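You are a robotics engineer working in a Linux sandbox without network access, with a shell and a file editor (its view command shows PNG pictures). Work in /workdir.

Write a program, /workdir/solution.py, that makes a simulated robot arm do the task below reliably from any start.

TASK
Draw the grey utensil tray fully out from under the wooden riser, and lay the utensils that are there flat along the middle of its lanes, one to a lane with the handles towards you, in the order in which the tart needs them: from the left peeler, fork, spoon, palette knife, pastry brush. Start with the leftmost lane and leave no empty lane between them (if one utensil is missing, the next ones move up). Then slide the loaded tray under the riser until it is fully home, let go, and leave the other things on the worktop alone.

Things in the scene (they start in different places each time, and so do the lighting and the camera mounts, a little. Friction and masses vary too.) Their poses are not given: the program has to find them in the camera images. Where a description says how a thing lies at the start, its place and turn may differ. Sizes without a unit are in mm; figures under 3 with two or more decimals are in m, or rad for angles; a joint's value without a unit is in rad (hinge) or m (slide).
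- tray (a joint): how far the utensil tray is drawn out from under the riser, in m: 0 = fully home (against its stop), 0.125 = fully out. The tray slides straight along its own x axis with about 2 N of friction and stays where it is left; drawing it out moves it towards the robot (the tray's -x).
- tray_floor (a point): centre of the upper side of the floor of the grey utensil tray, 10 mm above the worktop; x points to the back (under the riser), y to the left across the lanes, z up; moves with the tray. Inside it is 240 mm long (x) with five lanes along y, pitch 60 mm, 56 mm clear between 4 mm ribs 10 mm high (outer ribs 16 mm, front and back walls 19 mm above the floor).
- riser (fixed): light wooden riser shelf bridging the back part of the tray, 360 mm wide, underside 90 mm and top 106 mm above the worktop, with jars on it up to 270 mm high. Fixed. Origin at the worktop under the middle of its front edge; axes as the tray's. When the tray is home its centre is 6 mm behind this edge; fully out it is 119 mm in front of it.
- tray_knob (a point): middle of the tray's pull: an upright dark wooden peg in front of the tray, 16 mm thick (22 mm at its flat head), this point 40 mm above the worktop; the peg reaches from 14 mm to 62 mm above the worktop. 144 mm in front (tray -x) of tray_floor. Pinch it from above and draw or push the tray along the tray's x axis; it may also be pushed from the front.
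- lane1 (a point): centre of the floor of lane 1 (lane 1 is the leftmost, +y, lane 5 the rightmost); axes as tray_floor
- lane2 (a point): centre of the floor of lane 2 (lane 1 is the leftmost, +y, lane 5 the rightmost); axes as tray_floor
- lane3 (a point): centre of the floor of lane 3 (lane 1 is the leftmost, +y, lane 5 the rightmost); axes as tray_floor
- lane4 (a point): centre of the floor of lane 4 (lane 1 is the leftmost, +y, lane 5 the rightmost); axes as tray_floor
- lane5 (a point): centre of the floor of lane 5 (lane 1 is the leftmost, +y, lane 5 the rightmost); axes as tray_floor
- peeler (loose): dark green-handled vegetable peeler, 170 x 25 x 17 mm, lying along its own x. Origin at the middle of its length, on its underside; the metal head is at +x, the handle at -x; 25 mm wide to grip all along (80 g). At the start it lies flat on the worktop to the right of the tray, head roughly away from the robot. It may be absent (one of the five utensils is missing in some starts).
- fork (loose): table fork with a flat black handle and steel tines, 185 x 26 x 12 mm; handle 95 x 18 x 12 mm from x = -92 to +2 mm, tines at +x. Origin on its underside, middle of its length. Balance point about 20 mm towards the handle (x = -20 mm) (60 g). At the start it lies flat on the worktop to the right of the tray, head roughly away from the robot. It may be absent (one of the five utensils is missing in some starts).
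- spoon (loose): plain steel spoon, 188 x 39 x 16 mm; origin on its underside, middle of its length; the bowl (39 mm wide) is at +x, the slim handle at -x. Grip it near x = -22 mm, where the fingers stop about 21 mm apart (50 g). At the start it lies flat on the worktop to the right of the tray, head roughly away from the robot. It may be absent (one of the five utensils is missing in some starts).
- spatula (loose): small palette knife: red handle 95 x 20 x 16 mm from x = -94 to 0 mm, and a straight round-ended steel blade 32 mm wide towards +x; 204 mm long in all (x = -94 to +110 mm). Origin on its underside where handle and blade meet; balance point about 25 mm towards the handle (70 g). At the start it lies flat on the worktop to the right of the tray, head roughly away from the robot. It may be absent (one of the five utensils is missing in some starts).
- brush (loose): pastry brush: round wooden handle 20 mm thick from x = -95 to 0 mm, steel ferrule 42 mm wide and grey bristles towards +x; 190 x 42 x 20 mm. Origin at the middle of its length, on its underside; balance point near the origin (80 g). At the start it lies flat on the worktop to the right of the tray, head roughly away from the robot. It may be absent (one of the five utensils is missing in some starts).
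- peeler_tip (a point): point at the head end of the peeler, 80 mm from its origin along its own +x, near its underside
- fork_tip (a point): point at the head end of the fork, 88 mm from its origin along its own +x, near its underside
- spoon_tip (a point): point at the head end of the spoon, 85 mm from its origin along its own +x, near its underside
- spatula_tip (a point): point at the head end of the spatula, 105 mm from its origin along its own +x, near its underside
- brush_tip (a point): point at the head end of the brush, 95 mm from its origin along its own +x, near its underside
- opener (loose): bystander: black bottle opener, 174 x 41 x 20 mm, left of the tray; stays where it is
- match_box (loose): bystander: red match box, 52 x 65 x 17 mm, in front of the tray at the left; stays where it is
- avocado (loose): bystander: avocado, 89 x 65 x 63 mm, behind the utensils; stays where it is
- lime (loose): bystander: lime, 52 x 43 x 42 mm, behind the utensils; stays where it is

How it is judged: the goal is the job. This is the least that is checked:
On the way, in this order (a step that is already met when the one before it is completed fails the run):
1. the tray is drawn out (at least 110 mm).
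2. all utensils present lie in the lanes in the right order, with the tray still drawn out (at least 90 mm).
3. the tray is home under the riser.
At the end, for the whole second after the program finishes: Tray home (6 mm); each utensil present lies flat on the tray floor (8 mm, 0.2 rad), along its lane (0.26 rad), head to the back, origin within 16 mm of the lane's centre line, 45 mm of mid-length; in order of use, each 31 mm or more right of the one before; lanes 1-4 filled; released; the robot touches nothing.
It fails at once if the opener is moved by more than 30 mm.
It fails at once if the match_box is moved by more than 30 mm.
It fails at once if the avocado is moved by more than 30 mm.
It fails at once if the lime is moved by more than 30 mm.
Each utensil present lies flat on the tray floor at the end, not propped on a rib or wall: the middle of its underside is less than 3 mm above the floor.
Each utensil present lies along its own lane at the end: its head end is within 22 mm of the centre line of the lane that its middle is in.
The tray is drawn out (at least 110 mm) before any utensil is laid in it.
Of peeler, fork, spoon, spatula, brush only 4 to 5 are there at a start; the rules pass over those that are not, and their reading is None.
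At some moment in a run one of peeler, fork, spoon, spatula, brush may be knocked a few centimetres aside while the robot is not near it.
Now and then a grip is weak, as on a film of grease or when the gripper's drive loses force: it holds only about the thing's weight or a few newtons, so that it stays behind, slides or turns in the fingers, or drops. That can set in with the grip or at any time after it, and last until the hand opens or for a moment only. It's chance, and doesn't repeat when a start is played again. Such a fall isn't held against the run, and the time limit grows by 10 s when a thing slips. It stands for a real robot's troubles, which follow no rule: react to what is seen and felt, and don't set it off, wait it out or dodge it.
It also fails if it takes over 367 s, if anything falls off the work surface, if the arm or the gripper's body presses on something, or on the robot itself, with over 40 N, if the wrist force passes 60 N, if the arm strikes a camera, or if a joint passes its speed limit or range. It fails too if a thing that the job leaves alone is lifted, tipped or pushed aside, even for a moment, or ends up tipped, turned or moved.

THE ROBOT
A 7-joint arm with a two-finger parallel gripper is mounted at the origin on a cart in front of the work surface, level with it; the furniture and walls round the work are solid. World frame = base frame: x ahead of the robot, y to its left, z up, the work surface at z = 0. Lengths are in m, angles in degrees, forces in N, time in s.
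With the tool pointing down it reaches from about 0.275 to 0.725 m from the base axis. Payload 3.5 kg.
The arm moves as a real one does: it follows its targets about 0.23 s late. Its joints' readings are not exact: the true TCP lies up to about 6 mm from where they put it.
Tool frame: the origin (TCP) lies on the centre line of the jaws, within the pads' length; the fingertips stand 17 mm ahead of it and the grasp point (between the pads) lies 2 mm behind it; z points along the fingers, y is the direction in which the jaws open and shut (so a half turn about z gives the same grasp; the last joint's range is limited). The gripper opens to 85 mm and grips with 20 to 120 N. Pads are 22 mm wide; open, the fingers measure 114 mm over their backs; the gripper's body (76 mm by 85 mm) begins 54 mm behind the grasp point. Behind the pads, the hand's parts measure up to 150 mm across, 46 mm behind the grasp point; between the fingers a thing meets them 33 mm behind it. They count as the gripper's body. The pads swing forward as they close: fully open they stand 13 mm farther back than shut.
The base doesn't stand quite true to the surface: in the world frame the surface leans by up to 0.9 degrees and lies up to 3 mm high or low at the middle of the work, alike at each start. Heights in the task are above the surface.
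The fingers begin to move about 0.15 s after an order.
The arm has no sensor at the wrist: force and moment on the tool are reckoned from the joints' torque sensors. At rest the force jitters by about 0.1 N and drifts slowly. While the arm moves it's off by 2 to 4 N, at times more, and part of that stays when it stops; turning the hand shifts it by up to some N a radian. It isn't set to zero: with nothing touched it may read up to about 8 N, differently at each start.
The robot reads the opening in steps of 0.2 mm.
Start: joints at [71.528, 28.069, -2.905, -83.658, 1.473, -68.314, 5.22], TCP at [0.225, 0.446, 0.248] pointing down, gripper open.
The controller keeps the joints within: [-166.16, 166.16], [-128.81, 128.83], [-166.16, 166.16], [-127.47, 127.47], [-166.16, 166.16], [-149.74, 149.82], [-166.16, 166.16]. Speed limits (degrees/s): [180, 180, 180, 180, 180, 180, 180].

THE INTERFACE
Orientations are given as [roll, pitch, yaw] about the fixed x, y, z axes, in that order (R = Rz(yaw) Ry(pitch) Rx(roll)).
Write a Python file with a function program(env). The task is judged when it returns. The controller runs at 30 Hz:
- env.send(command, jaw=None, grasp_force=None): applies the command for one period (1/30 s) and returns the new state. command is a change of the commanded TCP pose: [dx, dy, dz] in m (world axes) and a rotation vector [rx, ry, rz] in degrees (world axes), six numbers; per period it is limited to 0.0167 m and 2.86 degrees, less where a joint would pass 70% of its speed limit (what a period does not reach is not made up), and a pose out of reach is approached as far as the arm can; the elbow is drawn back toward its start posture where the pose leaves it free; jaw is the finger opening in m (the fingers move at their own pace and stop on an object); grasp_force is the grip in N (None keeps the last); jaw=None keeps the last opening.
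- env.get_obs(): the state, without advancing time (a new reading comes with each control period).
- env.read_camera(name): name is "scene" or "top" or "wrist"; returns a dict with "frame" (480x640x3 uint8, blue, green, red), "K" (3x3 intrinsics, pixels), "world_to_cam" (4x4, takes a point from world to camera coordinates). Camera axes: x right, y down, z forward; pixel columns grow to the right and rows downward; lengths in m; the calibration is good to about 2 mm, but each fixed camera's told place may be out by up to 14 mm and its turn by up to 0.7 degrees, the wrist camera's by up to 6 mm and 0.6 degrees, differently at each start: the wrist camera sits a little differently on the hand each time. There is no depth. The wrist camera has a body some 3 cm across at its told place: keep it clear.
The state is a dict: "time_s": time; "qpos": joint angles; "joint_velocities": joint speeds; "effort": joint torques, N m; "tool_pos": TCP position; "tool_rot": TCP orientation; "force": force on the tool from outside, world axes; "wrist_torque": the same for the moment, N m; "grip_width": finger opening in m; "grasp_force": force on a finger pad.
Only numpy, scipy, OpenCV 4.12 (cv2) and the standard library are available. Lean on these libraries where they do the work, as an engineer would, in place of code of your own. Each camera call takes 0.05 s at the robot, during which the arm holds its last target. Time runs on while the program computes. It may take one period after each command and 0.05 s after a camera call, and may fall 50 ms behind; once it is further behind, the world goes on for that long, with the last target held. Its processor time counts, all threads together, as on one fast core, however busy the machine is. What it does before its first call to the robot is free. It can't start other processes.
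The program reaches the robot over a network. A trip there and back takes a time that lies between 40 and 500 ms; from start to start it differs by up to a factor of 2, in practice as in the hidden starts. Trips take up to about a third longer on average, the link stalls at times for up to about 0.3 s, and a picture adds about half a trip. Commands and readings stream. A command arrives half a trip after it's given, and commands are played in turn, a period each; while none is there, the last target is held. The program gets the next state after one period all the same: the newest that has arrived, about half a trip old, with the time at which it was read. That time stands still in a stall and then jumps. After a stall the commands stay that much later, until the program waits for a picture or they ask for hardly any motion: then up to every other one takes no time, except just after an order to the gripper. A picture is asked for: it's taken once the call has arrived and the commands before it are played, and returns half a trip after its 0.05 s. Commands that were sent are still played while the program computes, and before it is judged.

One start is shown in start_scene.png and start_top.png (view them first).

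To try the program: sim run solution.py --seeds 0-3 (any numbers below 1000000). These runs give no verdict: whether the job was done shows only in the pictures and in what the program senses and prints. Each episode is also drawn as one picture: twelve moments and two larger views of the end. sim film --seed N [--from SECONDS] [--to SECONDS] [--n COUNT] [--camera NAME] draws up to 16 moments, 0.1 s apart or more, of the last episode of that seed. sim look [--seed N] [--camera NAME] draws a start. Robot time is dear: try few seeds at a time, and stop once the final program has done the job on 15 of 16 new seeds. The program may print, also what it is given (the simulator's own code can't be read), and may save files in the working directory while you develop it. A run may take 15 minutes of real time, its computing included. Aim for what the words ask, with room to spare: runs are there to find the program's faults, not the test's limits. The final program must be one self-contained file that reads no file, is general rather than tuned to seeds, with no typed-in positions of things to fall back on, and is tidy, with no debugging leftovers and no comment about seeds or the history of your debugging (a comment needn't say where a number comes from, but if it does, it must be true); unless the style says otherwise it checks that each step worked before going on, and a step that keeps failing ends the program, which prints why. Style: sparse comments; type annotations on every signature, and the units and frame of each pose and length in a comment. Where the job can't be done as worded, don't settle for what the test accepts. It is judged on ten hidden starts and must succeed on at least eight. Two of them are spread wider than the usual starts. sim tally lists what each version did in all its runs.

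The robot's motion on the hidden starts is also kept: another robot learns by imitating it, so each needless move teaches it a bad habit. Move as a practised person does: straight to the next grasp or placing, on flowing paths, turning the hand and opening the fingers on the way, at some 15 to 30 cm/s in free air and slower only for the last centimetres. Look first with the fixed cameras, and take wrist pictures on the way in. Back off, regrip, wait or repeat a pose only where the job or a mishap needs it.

View /workdir/start_scene.png

View /workdir/start_top.png

```bash
cd /workdir; ls -la; sim --help; sim run --help; sim look --help; sim film --help; nproc; python3 -V
```

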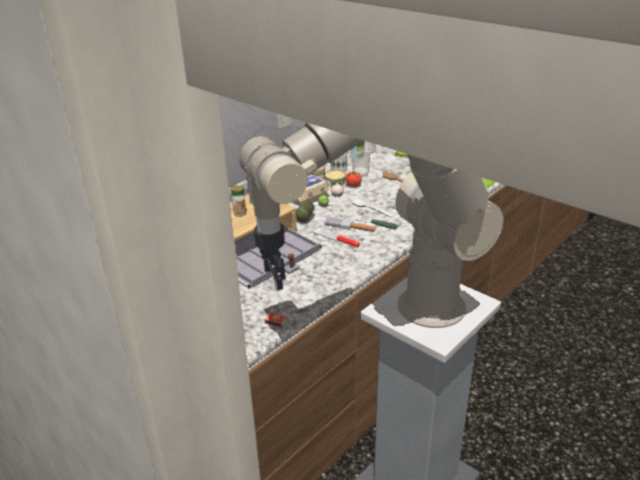

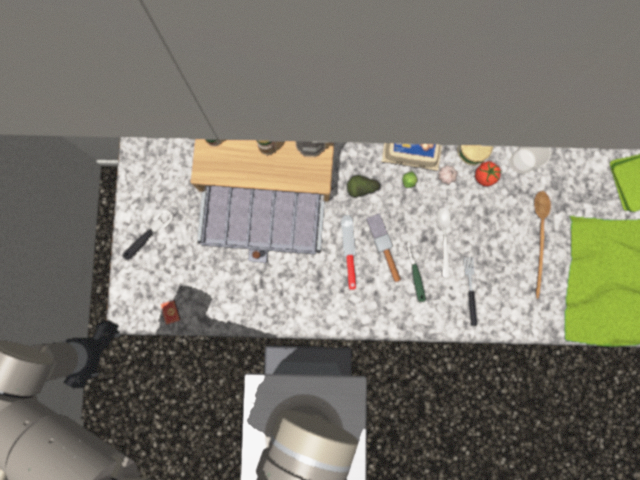

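```text
total 964
drwxr-xr-x  3 agent agent   4096 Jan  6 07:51 .
drwxr-xr-x 23 root  root    4096 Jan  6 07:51 ..
drwxr-xr-x  2 agent agent   4096 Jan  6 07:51 pics
-rw-r--r--  1 agent agent 476748 Jan  1  1970 start_scene.png
-rw-r--r--  1 agent agent 492955 Jan  1  1970 start_top.png
usage: sim [-h] {run,look,film,tally} ...

positional arguments:
  {run,look,film,tally}

options:
  -h, --help            show this help message and exit
usage: sim run [-h] [--seeds SEEDS] [--film] program

positional arguments:
  program

options:
  -h, --help     show this help message and exit
  --seeds SEEDS
  --film
usage: sim look [-h] [--seed SEED] [--camera CAMERA]

options:
  -h, --help       show this help message and exit
  --seed SEED
  --camera CAMERA
usage: sim film [-h] [--seed SEED] [--from START] [--to STOP] [--n N]
                [--camera CAMERA]

options:
  -h, --help       show this help message and exit
  --seed SEED
  --from START
  --to STOP
  --n N
  --camera CAMERA
4
Python 3.13.15
```

```bash
cd /workdir; sim tally; for s in 0 1 2 3 4 5 6 7; do sim look --seed $s --camera top; done; sim look --seed 0 --camera wrist; sim look --seed 1; ls -la pics; python3 -c "import numpy,scipy,cv2;print(numpy.__version__,scipy.__version__,cv2.__version__)"; pip list 2>/dev/null
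```

```text
no runs yet
picture: /workdir/pics/look_1.png
picture: /workdir/pics/look_2.png
picture: /workdir/pics/look_3.png
picture: /workdir/pics/look_4.png
picture: /workdir/pics/look_5.png
picture: /workdir/pics/look_6.png
picture: /workdir/pics/look_7.png
picture: /workdir/pics/look_8.png
picture: /workdir/pics/look_9.png
picture: /workdir/pics/look_10.png
total 4888
drwxr-xr-x 2 agent agent   4096 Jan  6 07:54 .
drwxr-xr-x 3 agent agent   4096 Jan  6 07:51 ..
-rw-r--r-- 1 agent agent 492128 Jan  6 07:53 look_1.png
-rw-r--r-- 1 agent agent 476447 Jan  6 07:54 look_10.png
-rw-r--r-- 1 agent agent 498010 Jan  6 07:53 look_2.png
-rw-r--r-- 1 agent agent 500253 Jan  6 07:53 look_3.png
-rw-r--r-- 1 agent agent 492636 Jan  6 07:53 look_4.png
-rw-r--r-- 1 agent agent 494709 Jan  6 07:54 look_5.png
-rw-r--r-- 1 agent agent 499720 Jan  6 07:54 look_6.png
-rw-r--r-- 1 agent agent 495484 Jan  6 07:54 look_7.png
-rw-r--r-- 1 agent agent 506333 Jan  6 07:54 look_8.png
-rw-r--r-- 1 agent agent 520114 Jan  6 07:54 look_9.png
2.3.5 1.16.1 4.12.0
```

```bash
cd /workdir; python3 -c "
import cv2,numpy as np
ims=[cv2.imread(f'pics/look_{i}.png') for i in range(1,9)]
print(ims[0].shape)
c=[cv2.resize(i[110:370,90:610],None,fx=1.8,fy=1.8,interpolation=cv2.INTER_CUBIC) for i in ims]
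cv2.imwrite('m.png',np.vstack([np.hstack(c[i:i+2]) for i in range(0,8,2)]))
"
```

View /workdir/m.png

View /workdir/pics/look_9.png

```text
(480, 640, 3)
```

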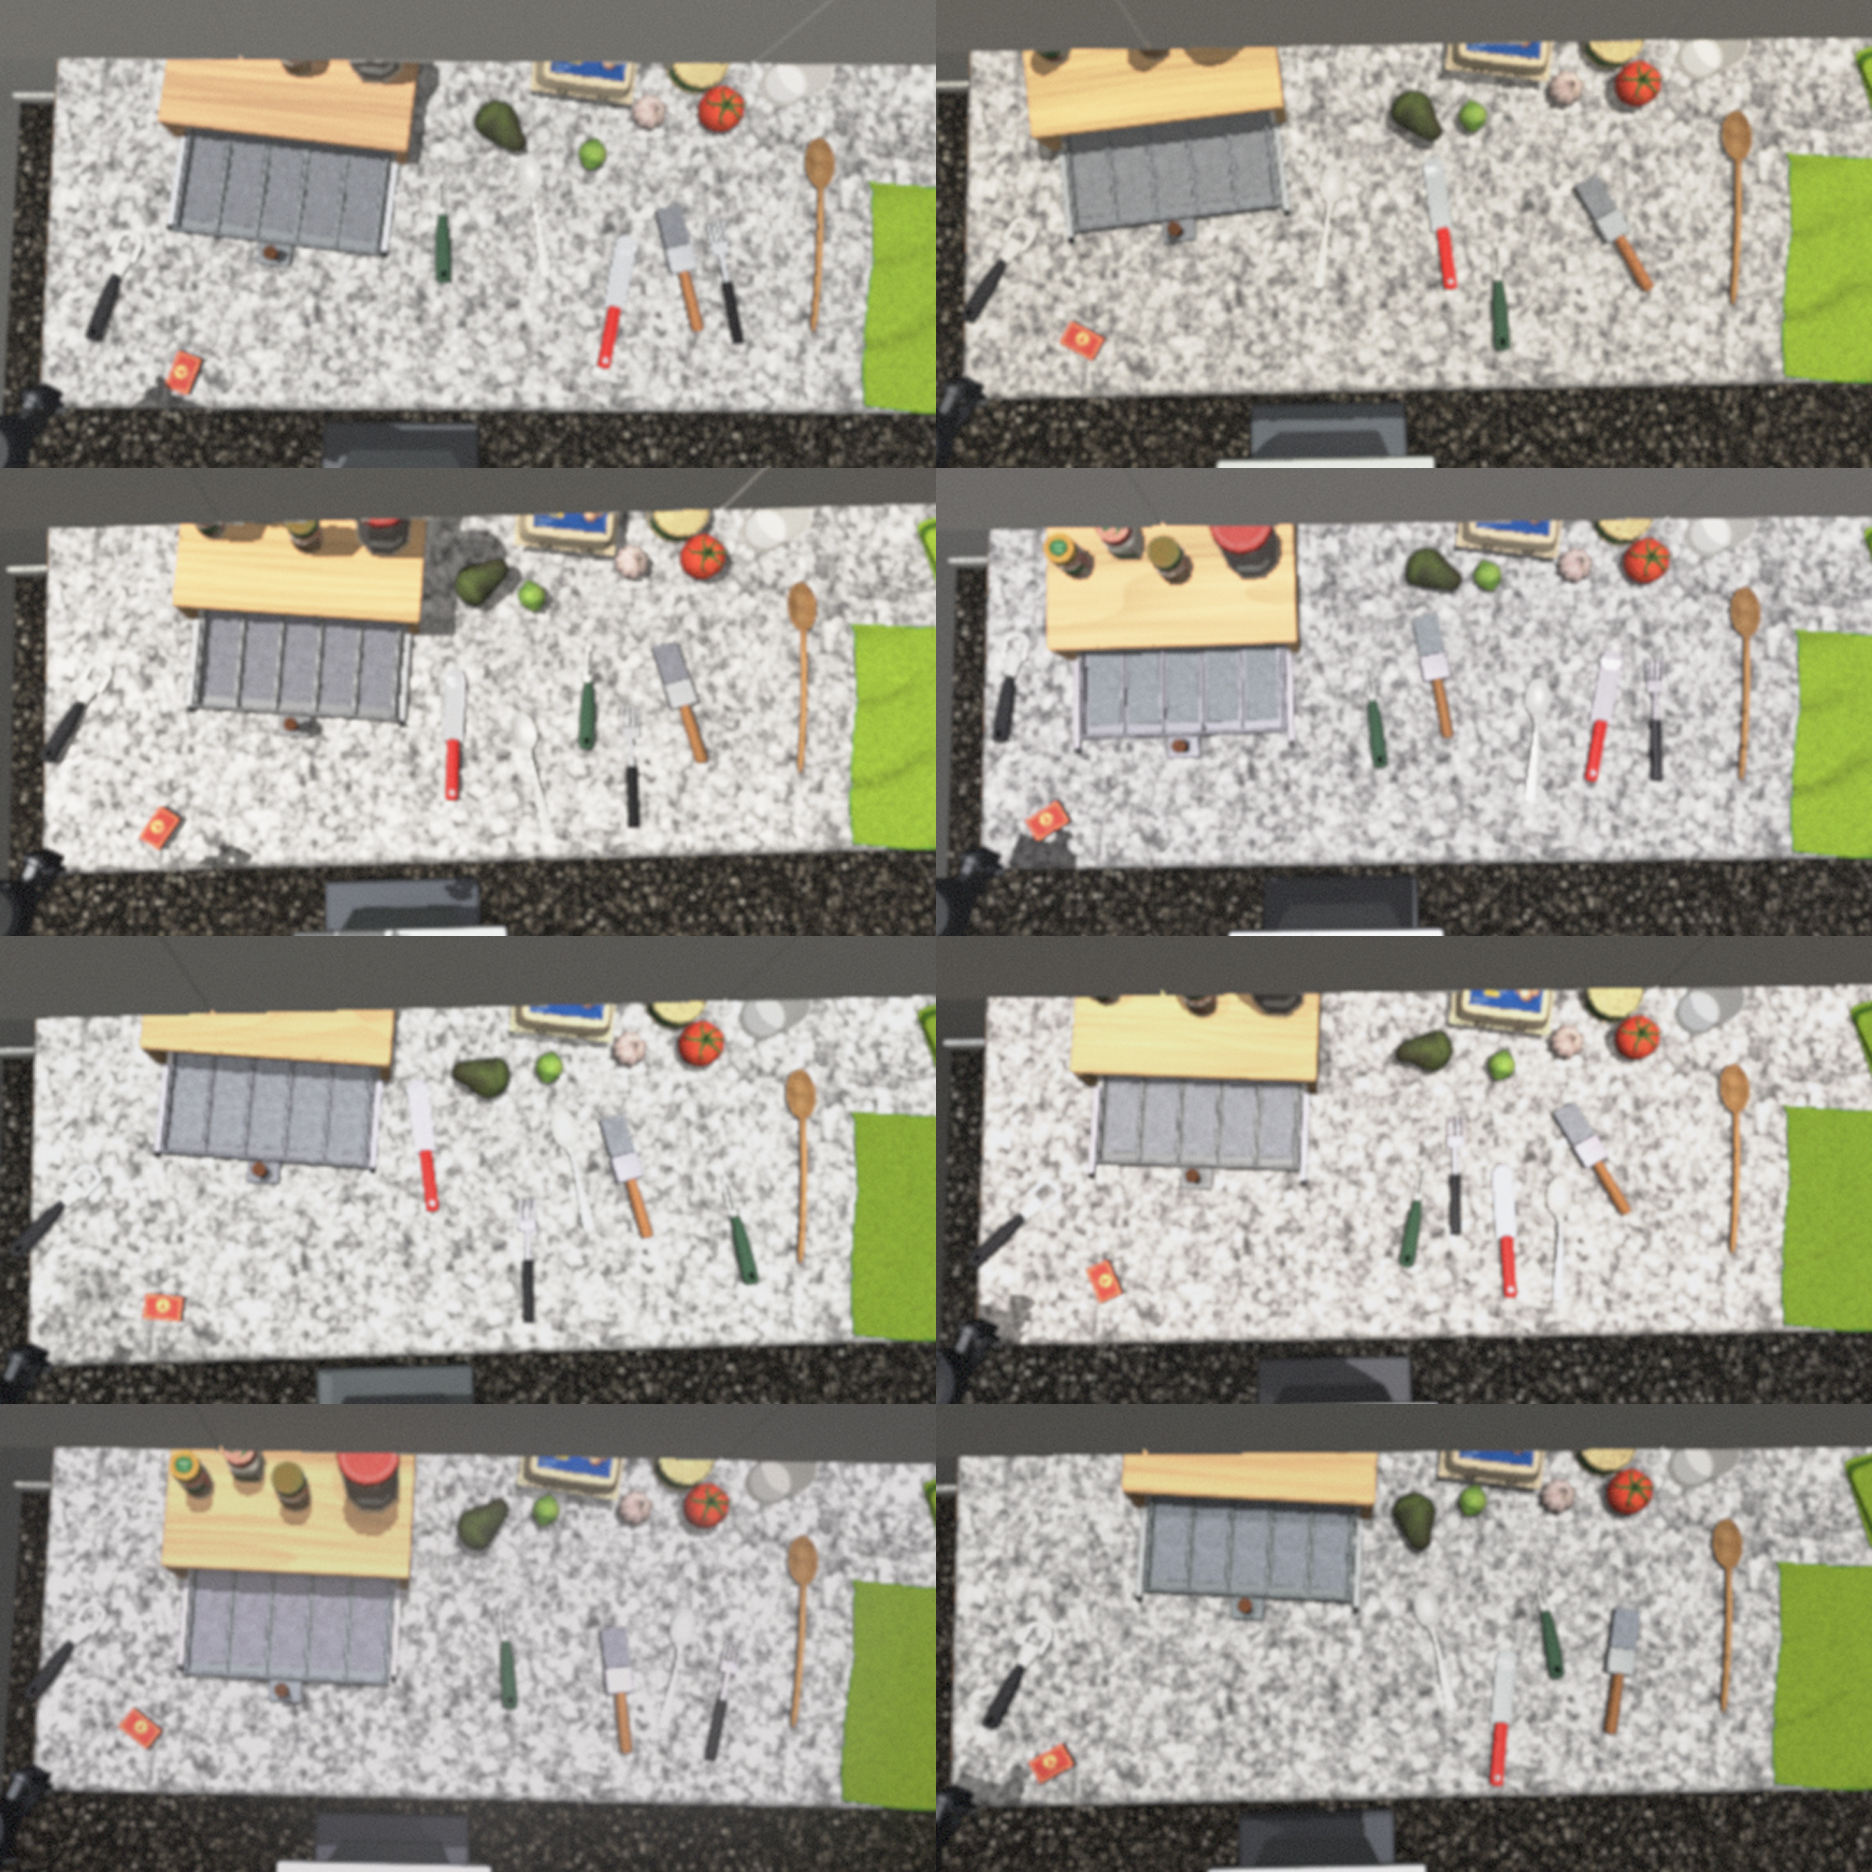

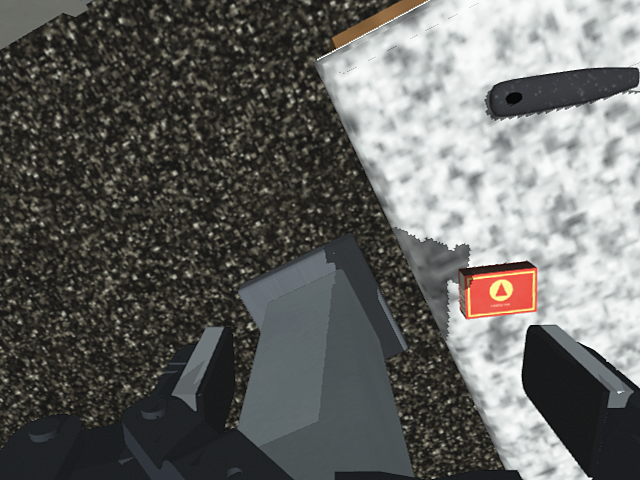

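```bash
cd /workdir; mkdir -p data; cat > probe0.py <<'E'
import numpy as np, pickle, time, os
def program(env):
    np.set_printoptions(precision=4,suppress=True)
    o=env.get_obs(); print(o)
    d={'obs':o}
    for n in ('top','scene','wrist'):
        c=env.read_camera(n); d[n]=c
        print(n,c.keys(),c['K'],np.linalg.inv(c['world_to_cam']),env.get_obs()['time_s'])
    d['more']=[env.read_camera('top') for _ in range(2)]
    k=len([f for f in os.listdir('data') if f.startswith('p0_')])
    pickle.dump(d,open(f'data/p0_{time.time():.3f}.pkl','wb'))
E
time sim run probe0.py --seeds 0-1; ls data
```

```text
seed 0: ran (3.23 s)
  peaks (forces smoothed over 0.04 s; joint_speed as a share of its limit): {'wrist_N': 0.26, 'joint_speed': 0.0}
  printed:
    {'time_s': 0.0, 'qpos': array([ 71.525 ,  28.5216,  -2.8048, -84.0278,   1.5305, -68.3109,
             5.2198]), 'joint_velocities': array([-0.1483,  0.2194, -0.0041, -0.1507,  0.1159,  0.1842,  0.0274]), 'effort': array([  1.1462, -67.3464,  -7.4598,  22.409 ,  -1.6675,  -1.5731,
            -0.2107]), 'tool_pos': array([0.2232, 0.4433, 0.2422]), 'tool_rot': array([179.9996,   0.8284,  63.2551]), 'force': array([ 2.7012,  3.5752, -5.8853]), 'wrist_torque': array([ 0.4376, -0.6824, -0.2159]), 'grasp_force': 0.0, 'grip_width': 0.085324}
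    top dict_keys(['frame', 'K', 'world_to_cam']) [[528.2412   0.     313.8198]
     [  0.     528.2412 239.9315]
     [  0.       0.       1.    ]] [[-0.003  -0.9918  0.1274  0.3327]
     [-1.      0.003  -0.0008 -0.0015]
     [ 0.0004 -0.1274 -0.9918  1.4343]
     [ 0.      0.      0.      1.    ]] 0.2667
    scene dict_keys(['frame', 'K', 'world_to_cam']) [[624.8015   0.     315.8643]
     [  0.     624.8015 232.833 ]
     [  0.       0.       1.    ]] [[-0.7492 -0.3242  0.5775 -0.7827]
     [-0.6616  0.4063 -0.6302  1.3199]
     [-0.0303 -0.8543 -0.5189  1.157 ]
     [ 0.      0.      0.      1.    ]] 0.675
    wrist dict_keys(['frame', 'K', 'world_to_cam']) [[478.6198   0.     318.9167]
     [  0.     478.6198 241.2747]
     [  0.       0.       1.    ]] [[ 0.8923 -0.4344 -0.1226  0.239 ]
     [-0.4514 -0.8585 -0.2433  0.5102]
     [ 0.0004  0.2725 -0.9622  0.3669]
     [ 0.      0.      0.      1.    ]] 1.0417
seed 1: ran (2.93 s)
  peaks (forces smoothed over 0.04 s; joint_speed as a share of its limit): {'wrist_N': 0.26, 'joint_speed': 0.0}
  printed:
    {'time_s': 0.0, 'qpos': array([ 71.5251,  28.5217,  -2.805 , -84.0279,   1.5305, -68.3106,
             5.2196]), 'joint_velocities': array([-0.126 ,  0.276 ,  0.2867, -0.0189,  0.135 ,  0.0685,  0.071 ]), 'effort': array([  1.859 , -65.6073,  -5.7889,  24.6988,  -1.9651,   0.9358,
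            -0.258 ]), 'tool_pos': array([0.2232, 0.4433, 0.2422]), 'tool_rot': array([179.9995,   0.8283,  63.2553]), 'force': array([ 0.0858, -4.5608, -1.5487]), 'wrist_torque': array([-0.2135,  0.0743, -0.2604]), 'grasp_force': 0.0, 'grip_width': 0.085324}
    top dict_keys(['frame', 'K', 'world_to_cam']) [[528.2412   0.     313.8198]
     [  0.     528.2412 239.9315]
     [  0.       0.       1.    ]] [[-0.0189 -0.9943  0.1049  0.3226]
     [-0.9998  0.019   0.     -0.0092]
     [-0.002  -0.1049 -0.9945  1.4234]
     [ 0.      0.      0.      1.    ]] 0.225
    scene dict_keys(['frame', 'K', 'world_to_cam']) [[624.8015   0.     315.8643]
     [  0.     624.8015 232.833 ]
     [  0.       0.       1.    ]] [[-0.7264 -0.3444  0.5948 -0.763 ]
     [-0.6872  0.3819 -0.6181  1.3406]
     [-0.0143 -0.8577 -0.514   1.1522]
     [ 0.      0.      0.      1.    ]] 0.5583
    wrist dict_keys(['frame', 'K', 'world_to_cam']) [[478.6198   0.     318.9167]
     [  0.     478.6198 241.2747]
     [  0.       0.       1.    ]] [[ 0.8923 -0.4344 -0.1226  0.239 ]
     [-0.4514 -0.8585 -0.2433  0.5102]
     [ 0.0004  0.2725 -0.9622  0.3669]
     [ 0.      0.      0.      1.    ]] 0.9083
2 run
p0_1799222103.777.pkl
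p0_1799222104.020.pkl

real	0m12.834s
user	0m0.049s
sys	0m0.005s
```

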